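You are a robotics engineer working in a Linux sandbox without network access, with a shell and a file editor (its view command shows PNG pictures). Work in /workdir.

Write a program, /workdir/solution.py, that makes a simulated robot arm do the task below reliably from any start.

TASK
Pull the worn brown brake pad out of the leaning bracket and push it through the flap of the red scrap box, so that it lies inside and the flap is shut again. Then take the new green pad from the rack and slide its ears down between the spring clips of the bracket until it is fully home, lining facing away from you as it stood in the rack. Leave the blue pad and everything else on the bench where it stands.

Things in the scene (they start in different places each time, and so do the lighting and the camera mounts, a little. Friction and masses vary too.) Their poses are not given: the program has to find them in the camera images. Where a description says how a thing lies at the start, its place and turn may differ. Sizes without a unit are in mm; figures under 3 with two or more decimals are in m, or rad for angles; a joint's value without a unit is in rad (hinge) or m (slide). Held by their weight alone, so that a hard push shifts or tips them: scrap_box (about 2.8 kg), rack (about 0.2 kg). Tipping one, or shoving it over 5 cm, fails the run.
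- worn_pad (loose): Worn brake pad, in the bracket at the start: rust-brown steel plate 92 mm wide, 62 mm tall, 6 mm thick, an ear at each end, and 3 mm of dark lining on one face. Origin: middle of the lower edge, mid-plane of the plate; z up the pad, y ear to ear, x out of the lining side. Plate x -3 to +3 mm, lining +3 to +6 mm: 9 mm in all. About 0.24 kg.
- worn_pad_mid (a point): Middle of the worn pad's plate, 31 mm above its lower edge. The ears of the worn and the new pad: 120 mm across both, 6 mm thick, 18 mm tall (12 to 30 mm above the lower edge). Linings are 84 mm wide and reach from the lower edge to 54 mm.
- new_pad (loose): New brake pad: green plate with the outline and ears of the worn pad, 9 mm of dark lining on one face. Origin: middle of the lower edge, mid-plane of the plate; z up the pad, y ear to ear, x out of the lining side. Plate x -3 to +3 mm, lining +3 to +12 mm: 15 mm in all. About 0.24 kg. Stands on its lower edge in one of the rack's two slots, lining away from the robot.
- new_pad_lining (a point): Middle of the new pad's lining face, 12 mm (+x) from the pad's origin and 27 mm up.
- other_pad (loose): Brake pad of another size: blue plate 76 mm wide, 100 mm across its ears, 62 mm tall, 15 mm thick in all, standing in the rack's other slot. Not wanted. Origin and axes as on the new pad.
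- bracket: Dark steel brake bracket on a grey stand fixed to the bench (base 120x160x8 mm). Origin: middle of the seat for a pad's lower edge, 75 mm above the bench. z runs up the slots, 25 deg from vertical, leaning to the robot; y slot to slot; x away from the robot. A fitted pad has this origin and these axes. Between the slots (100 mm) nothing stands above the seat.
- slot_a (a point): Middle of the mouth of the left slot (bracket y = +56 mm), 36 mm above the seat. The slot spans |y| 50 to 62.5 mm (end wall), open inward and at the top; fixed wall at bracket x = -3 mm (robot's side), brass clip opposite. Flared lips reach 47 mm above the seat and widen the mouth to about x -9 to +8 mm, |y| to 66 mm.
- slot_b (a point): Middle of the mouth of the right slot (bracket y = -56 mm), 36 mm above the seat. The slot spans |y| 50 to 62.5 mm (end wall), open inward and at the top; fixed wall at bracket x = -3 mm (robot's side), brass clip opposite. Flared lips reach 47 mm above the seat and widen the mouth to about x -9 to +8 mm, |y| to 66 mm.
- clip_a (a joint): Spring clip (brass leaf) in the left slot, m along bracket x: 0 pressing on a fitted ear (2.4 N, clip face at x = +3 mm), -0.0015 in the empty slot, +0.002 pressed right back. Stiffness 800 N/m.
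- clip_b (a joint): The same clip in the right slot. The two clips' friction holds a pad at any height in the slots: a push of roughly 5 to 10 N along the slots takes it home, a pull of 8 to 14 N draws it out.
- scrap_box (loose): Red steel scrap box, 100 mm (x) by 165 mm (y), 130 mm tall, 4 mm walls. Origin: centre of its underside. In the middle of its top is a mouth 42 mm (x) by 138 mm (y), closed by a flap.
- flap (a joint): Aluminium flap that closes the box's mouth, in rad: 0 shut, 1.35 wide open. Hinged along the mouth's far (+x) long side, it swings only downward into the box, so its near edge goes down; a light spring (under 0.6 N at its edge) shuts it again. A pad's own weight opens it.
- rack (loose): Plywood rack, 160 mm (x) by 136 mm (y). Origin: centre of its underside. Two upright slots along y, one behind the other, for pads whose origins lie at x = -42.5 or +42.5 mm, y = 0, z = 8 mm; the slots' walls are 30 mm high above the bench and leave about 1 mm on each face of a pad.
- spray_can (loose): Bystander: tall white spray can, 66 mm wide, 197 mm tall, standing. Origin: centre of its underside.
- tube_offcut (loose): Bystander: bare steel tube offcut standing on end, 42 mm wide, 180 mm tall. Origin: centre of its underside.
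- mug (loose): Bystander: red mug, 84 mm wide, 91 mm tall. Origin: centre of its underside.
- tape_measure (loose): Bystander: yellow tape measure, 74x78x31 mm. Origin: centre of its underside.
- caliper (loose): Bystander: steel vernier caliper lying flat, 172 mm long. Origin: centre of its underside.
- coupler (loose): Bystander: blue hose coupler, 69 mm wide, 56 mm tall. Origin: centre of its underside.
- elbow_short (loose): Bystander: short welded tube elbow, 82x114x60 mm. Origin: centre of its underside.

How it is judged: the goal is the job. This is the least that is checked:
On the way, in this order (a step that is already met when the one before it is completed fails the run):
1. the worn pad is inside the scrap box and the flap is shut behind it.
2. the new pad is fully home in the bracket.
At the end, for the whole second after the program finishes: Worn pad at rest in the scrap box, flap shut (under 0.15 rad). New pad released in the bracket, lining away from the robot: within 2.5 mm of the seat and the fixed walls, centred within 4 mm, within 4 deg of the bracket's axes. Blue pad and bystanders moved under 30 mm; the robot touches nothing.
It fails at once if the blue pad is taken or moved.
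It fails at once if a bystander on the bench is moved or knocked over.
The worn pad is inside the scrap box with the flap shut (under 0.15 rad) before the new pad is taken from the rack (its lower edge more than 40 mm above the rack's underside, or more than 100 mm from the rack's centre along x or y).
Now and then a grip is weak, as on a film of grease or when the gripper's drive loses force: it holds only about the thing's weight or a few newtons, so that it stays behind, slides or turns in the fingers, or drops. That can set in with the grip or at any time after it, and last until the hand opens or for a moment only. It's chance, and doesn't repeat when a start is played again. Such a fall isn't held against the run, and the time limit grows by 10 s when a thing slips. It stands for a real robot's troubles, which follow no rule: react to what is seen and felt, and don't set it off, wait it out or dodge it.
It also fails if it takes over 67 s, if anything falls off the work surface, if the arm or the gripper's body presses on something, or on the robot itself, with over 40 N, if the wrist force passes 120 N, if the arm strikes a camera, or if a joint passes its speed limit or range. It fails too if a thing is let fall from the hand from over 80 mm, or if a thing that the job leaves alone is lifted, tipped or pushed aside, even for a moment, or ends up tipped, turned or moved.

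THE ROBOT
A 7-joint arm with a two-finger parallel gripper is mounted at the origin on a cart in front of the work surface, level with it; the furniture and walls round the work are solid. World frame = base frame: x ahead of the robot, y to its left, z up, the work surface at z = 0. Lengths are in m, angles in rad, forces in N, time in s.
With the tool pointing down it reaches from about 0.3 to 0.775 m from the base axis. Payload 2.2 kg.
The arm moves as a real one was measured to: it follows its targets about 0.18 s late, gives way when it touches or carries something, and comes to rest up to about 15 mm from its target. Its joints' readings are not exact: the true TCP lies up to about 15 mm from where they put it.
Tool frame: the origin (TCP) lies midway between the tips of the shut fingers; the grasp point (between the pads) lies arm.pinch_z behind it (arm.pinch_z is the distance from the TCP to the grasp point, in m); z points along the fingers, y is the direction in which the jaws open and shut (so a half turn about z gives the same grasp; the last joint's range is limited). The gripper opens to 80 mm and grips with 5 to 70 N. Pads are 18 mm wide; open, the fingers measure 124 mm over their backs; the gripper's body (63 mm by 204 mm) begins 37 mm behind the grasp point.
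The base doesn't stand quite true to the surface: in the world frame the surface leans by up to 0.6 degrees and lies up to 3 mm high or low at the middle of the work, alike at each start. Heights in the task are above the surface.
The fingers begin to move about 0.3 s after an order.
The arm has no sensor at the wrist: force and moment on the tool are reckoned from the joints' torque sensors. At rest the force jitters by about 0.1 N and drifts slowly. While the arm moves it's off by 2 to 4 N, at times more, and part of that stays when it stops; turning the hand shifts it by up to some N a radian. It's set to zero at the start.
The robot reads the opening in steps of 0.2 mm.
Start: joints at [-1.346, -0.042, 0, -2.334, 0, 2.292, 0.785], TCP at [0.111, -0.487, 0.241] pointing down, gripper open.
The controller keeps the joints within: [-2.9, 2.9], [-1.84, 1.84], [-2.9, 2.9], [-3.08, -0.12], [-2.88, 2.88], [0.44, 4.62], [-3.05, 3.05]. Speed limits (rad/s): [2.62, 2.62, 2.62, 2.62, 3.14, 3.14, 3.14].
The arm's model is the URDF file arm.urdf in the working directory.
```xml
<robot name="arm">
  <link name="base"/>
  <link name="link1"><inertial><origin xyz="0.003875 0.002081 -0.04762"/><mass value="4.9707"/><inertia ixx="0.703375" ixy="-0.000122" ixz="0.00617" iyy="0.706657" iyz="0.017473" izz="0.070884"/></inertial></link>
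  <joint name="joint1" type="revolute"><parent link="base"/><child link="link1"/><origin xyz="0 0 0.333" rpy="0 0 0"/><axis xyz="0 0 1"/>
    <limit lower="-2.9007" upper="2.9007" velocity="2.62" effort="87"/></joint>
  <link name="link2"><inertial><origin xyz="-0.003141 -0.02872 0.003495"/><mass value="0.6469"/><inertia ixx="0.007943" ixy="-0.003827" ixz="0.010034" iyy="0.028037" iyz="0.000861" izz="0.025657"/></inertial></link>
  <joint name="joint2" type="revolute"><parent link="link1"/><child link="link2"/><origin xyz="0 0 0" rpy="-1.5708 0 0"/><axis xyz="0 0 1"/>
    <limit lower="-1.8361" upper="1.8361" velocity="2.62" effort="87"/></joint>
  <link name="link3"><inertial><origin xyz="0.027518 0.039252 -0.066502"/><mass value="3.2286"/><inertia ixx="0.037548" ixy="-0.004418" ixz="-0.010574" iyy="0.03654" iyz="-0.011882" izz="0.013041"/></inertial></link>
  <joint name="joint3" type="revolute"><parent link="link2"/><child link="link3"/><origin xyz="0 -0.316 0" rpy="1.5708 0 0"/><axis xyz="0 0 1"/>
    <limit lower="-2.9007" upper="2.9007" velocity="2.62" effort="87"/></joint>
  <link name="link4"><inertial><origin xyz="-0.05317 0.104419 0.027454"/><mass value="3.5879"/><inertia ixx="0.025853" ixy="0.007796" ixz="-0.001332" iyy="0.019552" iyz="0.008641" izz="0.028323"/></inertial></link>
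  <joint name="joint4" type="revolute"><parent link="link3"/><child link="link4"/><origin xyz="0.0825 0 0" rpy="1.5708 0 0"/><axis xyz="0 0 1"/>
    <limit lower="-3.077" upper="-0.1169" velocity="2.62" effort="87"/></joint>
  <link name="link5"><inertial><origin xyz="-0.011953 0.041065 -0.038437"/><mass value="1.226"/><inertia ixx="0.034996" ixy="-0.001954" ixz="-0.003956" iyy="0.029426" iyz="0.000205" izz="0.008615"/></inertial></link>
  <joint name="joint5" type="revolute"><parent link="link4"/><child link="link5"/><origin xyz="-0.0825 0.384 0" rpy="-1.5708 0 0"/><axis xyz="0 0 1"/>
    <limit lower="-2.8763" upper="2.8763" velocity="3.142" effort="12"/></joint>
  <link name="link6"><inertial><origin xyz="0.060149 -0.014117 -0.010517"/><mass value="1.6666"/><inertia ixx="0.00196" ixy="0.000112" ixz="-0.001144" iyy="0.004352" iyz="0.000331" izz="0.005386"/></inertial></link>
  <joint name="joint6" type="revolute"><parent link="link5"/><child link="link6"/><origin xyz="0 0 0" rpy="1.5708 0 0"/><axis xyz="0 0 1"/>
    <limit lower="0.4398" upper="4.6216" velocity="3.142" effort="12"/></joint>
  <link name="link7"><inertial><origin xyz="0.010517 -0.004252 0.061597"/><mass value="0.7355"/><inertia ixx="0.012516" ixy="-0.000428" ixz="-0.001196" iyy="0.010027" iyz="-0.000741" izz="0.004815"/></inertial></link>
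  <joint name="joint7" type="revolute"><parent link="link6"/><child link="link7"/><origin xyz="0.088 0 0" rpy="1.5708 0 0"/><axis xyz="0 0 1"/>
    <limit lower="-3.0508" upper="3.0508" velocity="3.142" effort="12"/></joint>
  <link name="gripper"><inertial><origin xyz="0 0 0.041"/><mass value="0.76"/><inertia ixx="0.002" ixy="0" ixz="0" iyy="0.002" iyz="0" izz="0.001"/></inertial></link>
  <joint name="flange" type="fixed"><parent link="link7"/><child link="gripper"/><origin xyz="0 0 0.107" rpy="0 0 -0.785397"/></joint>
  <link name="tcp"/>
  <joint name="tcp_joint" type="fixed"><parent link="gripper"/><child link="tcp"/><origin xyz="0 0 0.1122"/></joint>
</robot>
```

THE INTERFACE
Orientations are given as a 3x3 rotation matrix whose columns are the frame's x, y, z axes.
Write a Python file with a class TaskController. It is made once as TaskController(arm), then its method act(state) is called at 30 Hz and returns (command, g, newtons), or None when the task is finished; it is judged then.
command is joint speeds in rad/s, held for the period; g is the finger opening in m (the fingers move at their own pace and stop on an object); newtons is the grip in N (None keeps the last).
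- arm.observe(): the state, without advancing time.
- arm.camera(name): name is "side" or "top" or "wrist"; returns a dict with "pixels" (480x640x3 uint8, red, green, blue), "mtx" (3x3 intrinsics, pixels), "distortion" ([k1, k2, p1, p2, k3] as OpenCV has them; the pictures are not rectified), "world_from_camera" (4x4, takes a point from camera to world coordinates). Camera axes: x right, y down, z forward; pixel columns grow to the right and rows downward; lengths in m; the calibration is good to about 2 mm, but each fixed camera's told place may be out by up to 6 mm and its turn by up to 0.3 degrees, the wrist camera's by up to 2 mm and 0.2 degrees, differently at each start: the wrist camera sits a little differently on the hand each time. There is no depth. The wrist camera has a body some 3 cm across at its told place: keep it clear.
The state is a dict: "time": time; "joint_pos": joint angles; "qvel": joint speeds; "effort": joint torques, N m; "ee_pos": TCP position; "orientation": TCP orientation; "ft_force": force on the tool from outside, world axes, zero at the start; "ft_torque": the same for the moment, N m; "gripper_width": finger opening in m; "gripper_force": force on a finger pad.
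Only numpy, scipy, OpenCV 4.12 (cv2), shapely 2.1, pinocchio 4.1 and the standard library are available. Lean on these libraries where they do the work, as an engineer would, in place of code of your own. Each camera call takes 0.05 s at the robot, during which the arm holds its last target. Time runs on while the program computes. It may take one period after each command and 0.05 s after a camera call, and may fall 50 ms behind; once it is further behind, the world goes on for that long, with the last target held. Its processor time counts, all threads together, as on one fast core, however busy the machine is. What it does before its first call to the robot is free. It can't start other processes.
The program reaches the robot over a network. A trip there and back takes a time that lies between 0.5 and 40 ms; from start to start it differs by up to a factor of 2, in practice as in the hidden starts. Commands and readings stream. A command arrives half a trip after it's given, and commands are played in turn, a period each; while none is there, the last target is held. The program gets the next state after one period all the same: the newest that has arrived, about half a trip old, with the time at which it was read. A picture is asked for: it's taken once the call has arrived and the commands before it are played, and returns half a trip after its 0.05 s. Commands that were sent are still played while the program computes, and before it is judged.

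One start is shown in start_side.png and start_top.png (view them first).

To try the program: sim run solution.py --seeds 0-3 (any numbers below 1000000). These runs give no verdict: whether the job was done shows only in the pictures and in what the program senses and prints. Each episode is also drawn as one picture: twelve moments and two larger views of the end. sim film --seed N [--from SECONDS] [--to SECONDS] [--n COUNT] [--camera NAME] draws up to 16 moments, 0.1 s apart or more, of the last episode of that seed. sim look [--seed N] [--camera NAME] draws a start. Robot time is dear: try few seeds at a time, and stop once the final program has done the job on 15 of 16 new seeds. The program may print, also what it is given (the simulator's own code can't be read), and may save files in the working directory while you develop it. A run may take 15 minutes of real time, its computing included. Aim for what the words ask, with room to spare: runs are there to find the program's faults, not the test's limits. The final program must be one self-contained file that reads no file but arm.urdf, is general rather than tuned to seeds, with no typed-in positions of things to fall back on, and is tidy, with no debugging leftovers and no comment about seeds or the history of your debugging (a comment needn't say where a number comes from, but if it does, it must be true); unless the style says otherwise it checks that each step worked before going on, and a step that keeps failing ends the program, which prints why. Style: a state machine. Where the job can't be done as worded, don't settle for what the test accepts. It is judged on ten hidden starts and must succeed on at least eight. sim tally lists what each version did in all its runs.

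```bash
cd /workdir; ls -la; sim --help; nproc; python3 -V
```

View /workdir/start_side.png

View /workdir/start_top.png

```text
total 932
drwxr-xr-x  3 agent agent   4096 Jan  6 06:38 .
drwxr-xr-x 23 root  root    4096 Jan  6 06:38 ..
-rw-r--r--  1 agent agent   3568 Jan  1  1970 arm.urdf
drwxr-xr-x  2 agent agent   4096 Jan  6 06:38 pics
-rw-r--r--  1 agent agent 505102 Jan  1  1970 start_side.png
-rw-r--r--  1 agent agent 427427 Jan  1  1970 start_top.png
usage: sim [-h] {run,look,film,tally} ...

positional arguments:
  {run,look,film,tally}

options:
  -h, --help            show this help message and exit
4
Python 3.13.15
```

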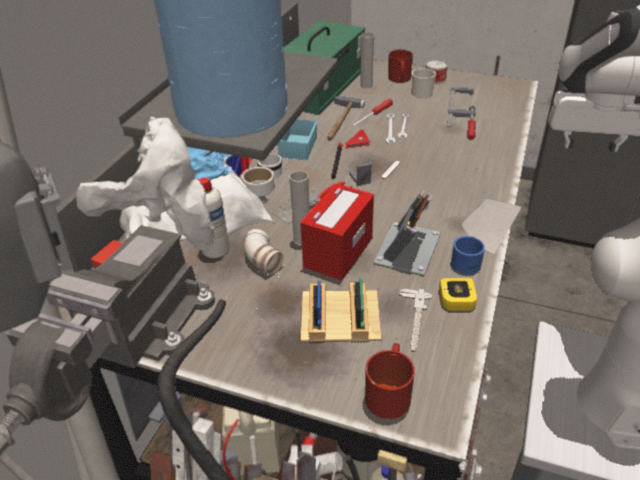

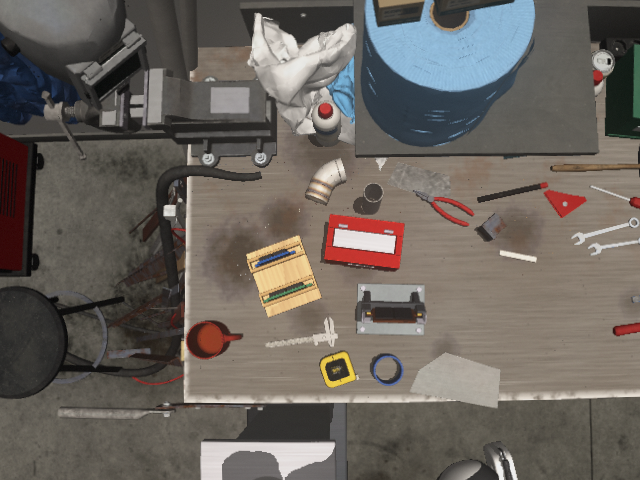

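```bash
cd /workdir; ls pics; for c in run look film tally; do sim $c --help; done; python3 -c "import numpy,scipy,cv2,pinocchio;print(numpy.__version__,scipy.__version__)"; pip list 2>/dev/null
```

```bash
cd /workdir; for s in 1 2 3 4 5 6; do sim look --seed $s --camera top; done; sim look --seed 1 --camera wrist; ls pics
```

```text
usage: sim run [-h] [--seeds SEEDS] [--film] program

positional arguments:
  program

options:
  -h, --help     show this help message and exit
  --seeds SEEDS
  --film
usage: sim look [-h] [--seed SEED] [--camera CAMERA]

options:
  -h, --help       show this help message and exit
  --seed SEED
  --camera CAMERA
usage: sim film [-h] [--seed SEED] [--from START] [--to STOP] [--n N]
                [--camera CAMERA]

options:
  -h, --help       show this help message and exit
  --seed SEED
  --from START
  --to STOP
  --n N
  --camera CAMERA
usage: sim tally [-h] [program]

positional arguments:
  program

options:
  -h, --help  show this help message and exit
2.3.5 1.16.1
```

```text
picture: /workdir/pics/look_1.png
picture: /workdir/pics/look_2.png
picture: /workdir/pics/look_3.png
picture: /workdir/pics/look_4.png
picture: /workdir/pics/look_5.png
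picture: /workdir/pics/look_6.png
picture: /workdir/pics/look_7.png
look_1.png
look_2.png
look_3.png
look_4.png
look_5.png
look_6.png
look_7.png
```

```bash
cd /workdir; python3 -c "
import cv2,numpy as np
im=[cv2.imread(f'pics/look_{i}.png') for i in range(1,8)]
print([i.shape for i in im])
cv2.imwrite('m.png',np.vstack([np.hstack(im[0:3]),np.hstack(im[3:6])]))"
```

View /workdir/m.png

View /workdir/pics/look_7.png

```text
[(480, 640, 3), (480, 640, 3), (480, 640, 3), (480, 640, 3), (480, 640, 3), (480, 640, 3), (480, 640, 3)]
```

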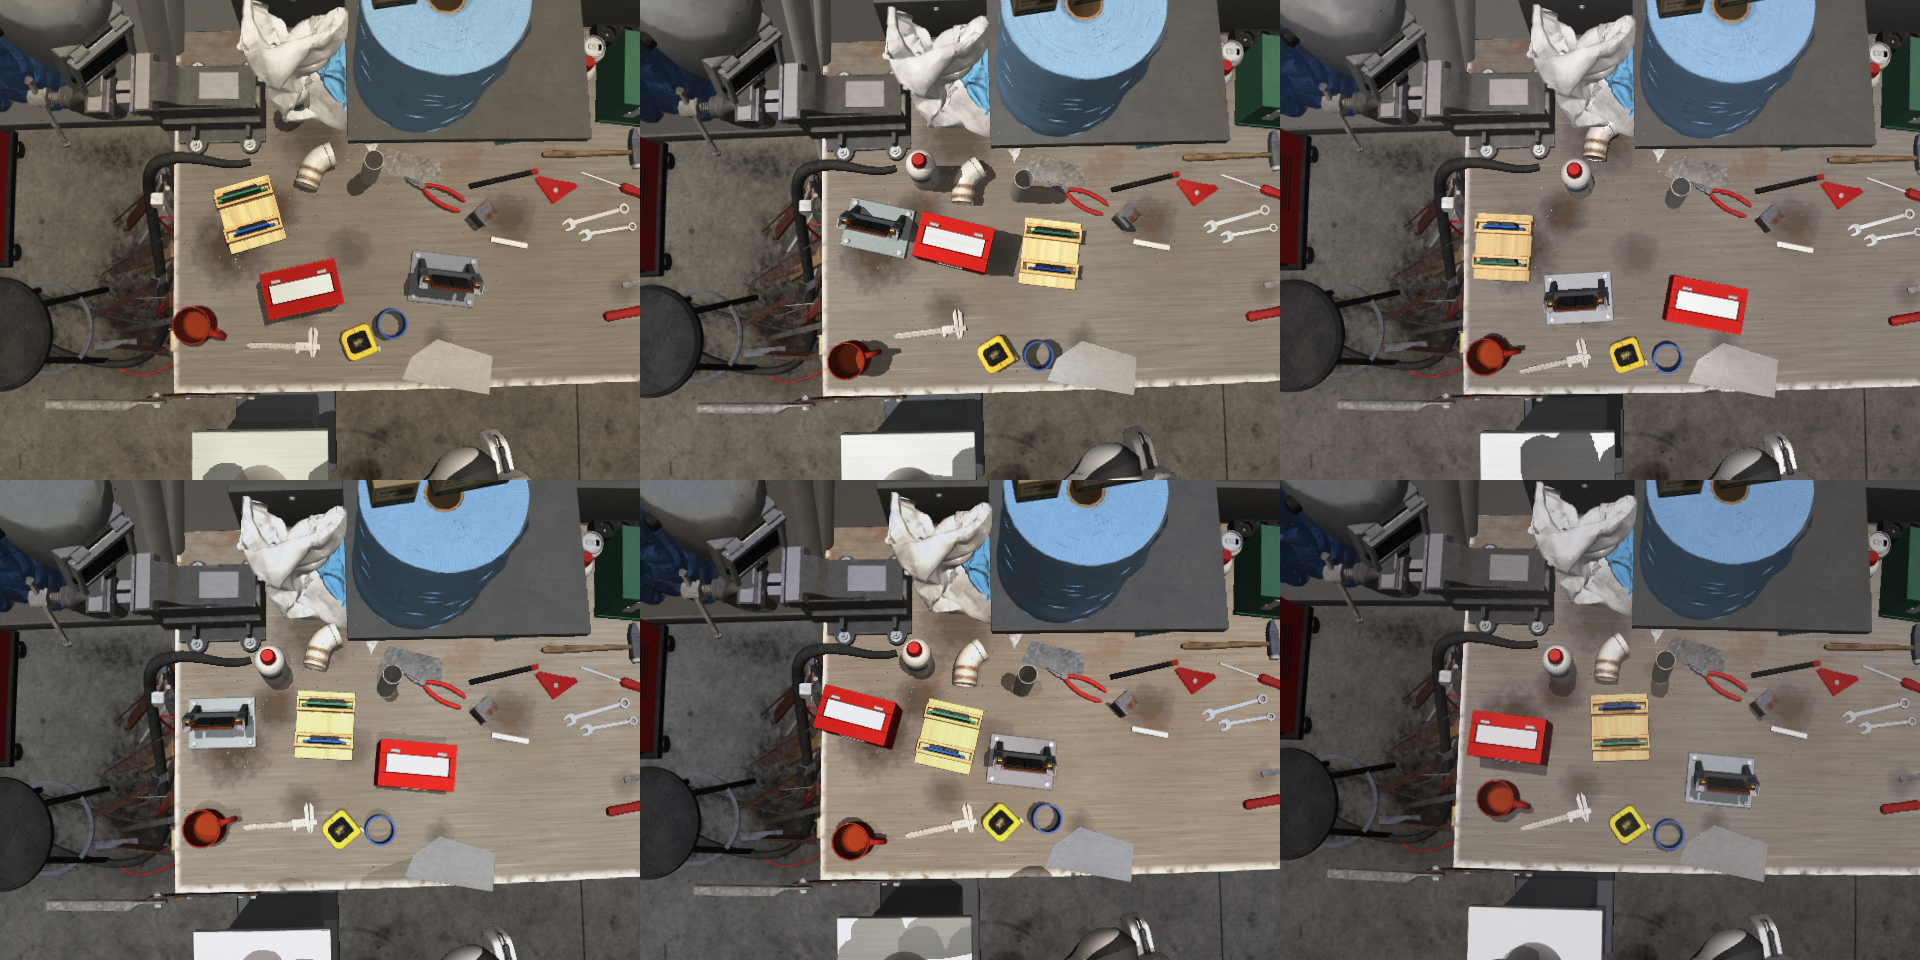

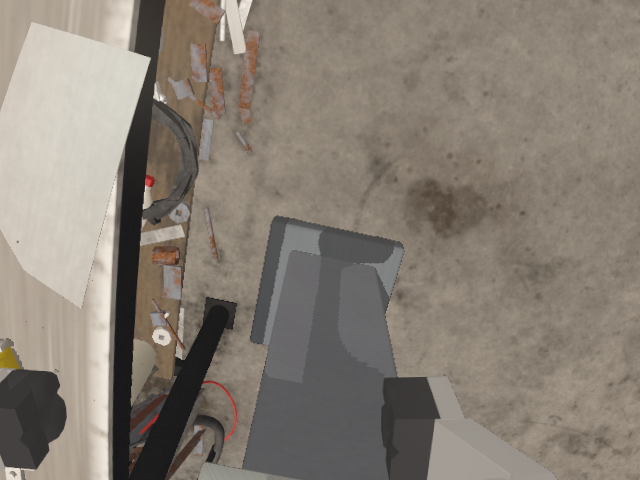

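```bash
cd /workdir; mkdir -p d; cat > p0.py <<'E'
import numpy as np, pickle, time, os
np.set_printoptions(precision=4,suppress=True,linewidth=150)
class TaskController:
    def __init__(s,arm):
        s.arm=arm
    def act(s,st):
        a=s.arm
        d={n:a.camera(n) for n in('top','side','wrist')}
        d['st']=st
        n=len([f for f in os.listdir('d') if f.startswith('start')])
        pickle.dump(d,open(f'd/start_{abs(hash(d["top"]["pixels"].tobytes()))%100000}.pkl','wb'))
        print(st,a.pinch_z,[x for x in dir(a) if x[0]!='_'])
        for n in('top','side','wrist'):
            print(n,d[n]['mtx'],d[n]['distortion'],d[n]['world_from_camera'],sep='\n')
        T=np.eye(4);T[:3,:3]=st['orientation'];T[:3,3]=st['ee_pos']
        print(np.linalg.inv(T)@d['wrist']['world_from_camera'])
        return None
E
time sim run p0.py --seeds 0-1; ls d pics
```

```text
seed 0: ran (1.46 s)
  peaks (forces smoothed over 0.04 s; joint_speed as a share of its limit): {'wrist_N': 0.05, 'joint_speed': 0.0}
  printed:
    {'time': 0.0, 'joint_pos': array([-1.3461, -0.0429,  0.0001, -2.3375,  0.    ,  2.2924,  0.7854]), 'qvel': array([-0.0024, -0.0015, -0.0022, -0.0005,  0.001 ,  0.0034,  0.0003]), 'effort': array([  0.0938, -26.7833,   0.0694,  21.0538,   0.464 ,   2.3558,   0.0204]), 'ee_pos': array([ 0.1112, -0.4862,  0.2404]), 'orientation': array([[ 0.2229, -0.9748, -0.0005],
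           [-0.9748, -0.2229,  0.0022],
           [-0.0022,  0.    , -1.    ]]), 'ft_force': array([0., 0., 0.]), 'ft_torque': array([-0.0015, -0.001 , -0.0022]), 'gripper_force': 0.0, 'gripper_width': 0.080541} 0.0088 ['PlanningError', 'camera', 'observe', 'pinch_z']
    top
    [[594.8146   0.     337.4273]
     [  0.     594.8146 238.2788]
     [  0.       0.       1.    ]]
    [-0.0902  0.      0.      0.      0.    ]
    [[ 0.0027 -0.9942  0.1077  0.4759]
     [-1.     -0.0025  0.0017 -0.1684]
     [-0.0014 -0.1077 -0.9942  1.4044]
     [ 0.      0.      0.      1.    ]]
    side
    [[608.7158   0.     325.6206]
     [  0.     608.7158 234.6253]
     [  0.       0.       1.    ]]
    [-0.0241  0.      0.      0.      0.    ]
    [[-0.9426 -0.2065  0.2625  0.2482]
     [-0.3339  0.6003 -0.7267  0.7712]
     [-0.0076 -0.7726 -0.6348  0.9402]
     [ 0.      0.      0.      1.    ]]
    wrist
    [[466.3432   0.     321.8173]
     [  0.     466.3432 241.7105]
     [  0.       0.       1.    ]]
    [-0.1221  0.      0.      0.      0.    ]
    [[-0.9745 -0.2114 -0.0749  0.1041]
     [-0.2243  0.9178  0.3277 -0.5612]
     [-0.0005  0.3361 -0.9418  0.3323]
     [ 0.      0.      0.      1.    ]]
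    [[ 0.0014 -0.9426 -0.334   0.0713]
     [ 1.      0.0015  0.      0.0236]
     [ 0.0005 -0.334   0.9426 -0.0921]
     [ 0.      0.      0.      1.    ]]
seed 1: ran (1.46 s)
  peaks (forces smoothed over 0.04 s; joint_speed as a share of its limit): {'wrist_N': 0.05, 'joint_speed': 0.0}
  printed:
    {'time': 0.0, 'joint_pos': array([-1.3461, -0.0428,  0.0001, -2.3375,  0.    ,  2.2924,  0.7854]), 'qvel': array([-0.002 , -0.0006,  0.0022,  0.0015,  0.0013,  0.0017,  0.0009]), 'effort': array([  0.0948, -26.7757,   0.073 ,  21.0628,   0.4708,   2.3587,   0.0203]), 'ee_pos': array([ 0.1112, -0.4862,  0.2404]), 'orientation': array([[ 0.2229, -0.9748, -0.0005],
           [-0.9748, -0.2229,  0.0021],
           [-0.0022,  0.    , -1.    ]]), 'ft_force': array([0., 0., 0.]), 'ft_torque': array([ 0.0022, -0.0051,  0.0015]), 'gripper_force': 0.0, 'gripper_width': 0.080541} 0.0088 ['PlanningError', 'camera', 'observe', 'pinch_z']
    top
    [[594.8146   0.     337.4273]
     [  0.     594.8146 238.2788]
     [  0.       0.       1.    ]]
    [-0.0902  0.      0.      0.      0.    ]
    [[-0.0192 -0.9964  0.0831  0.4756]
     [-0.9998  0.019  -0.0034 -0.179 ]
     [ 0.0018 -0.0832 -0.9965  1.3999]
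     [ 0.      0.      0.      1.    ]]
    side
    [[608.7158   0.     325.6206]
     [  0.     608.7158 234.6253]
     [  0.       0.       1.    ]]
    [-0.0241  0.      0.      0.      0.    ]
    [[-0.9486 -0.2031  0.2427  0.2659]
     [-0.3164  0.6143 -0.7228  0.7761]
     [-0.0023 -0.7625 -0.647   0.9634]
     [ 0.      0.      0.      1.    ]]
    wrist
    [[466.3432   0.     321.8173]
     [  0.     466.3432 241.7105]
     [  0.       0.       1.    ]]
    [-0.1221  0.      0.      0.      0.    ]
    [[-0.9745 -0.2114 -0.0749  0.1041]
     [-0.2243  0.9178  0.3277 -0.5612]
     [-0.0005  0.3361 -0.9418  0.3323]
     [ 0.      0.      0.      1.    ]]
    [[ 0.0014 -0.9426 -0.3341  0.0713]
     [ 1.      0.0015  0.      0.0236]
     [ 0.0005 -0.334   0.9426 -0.0921]
     [ 0.      0.      0.      1.    ]]
2 run
d:
start_42377.pkl
start_55214.pkl

pics:
look_1.png
look_2.png
look_3.png
look_4.png
look_5.png
look_6.png
look_7.png

real	0m8.739s
user	0m0.032s
sys	0m0.008s
```

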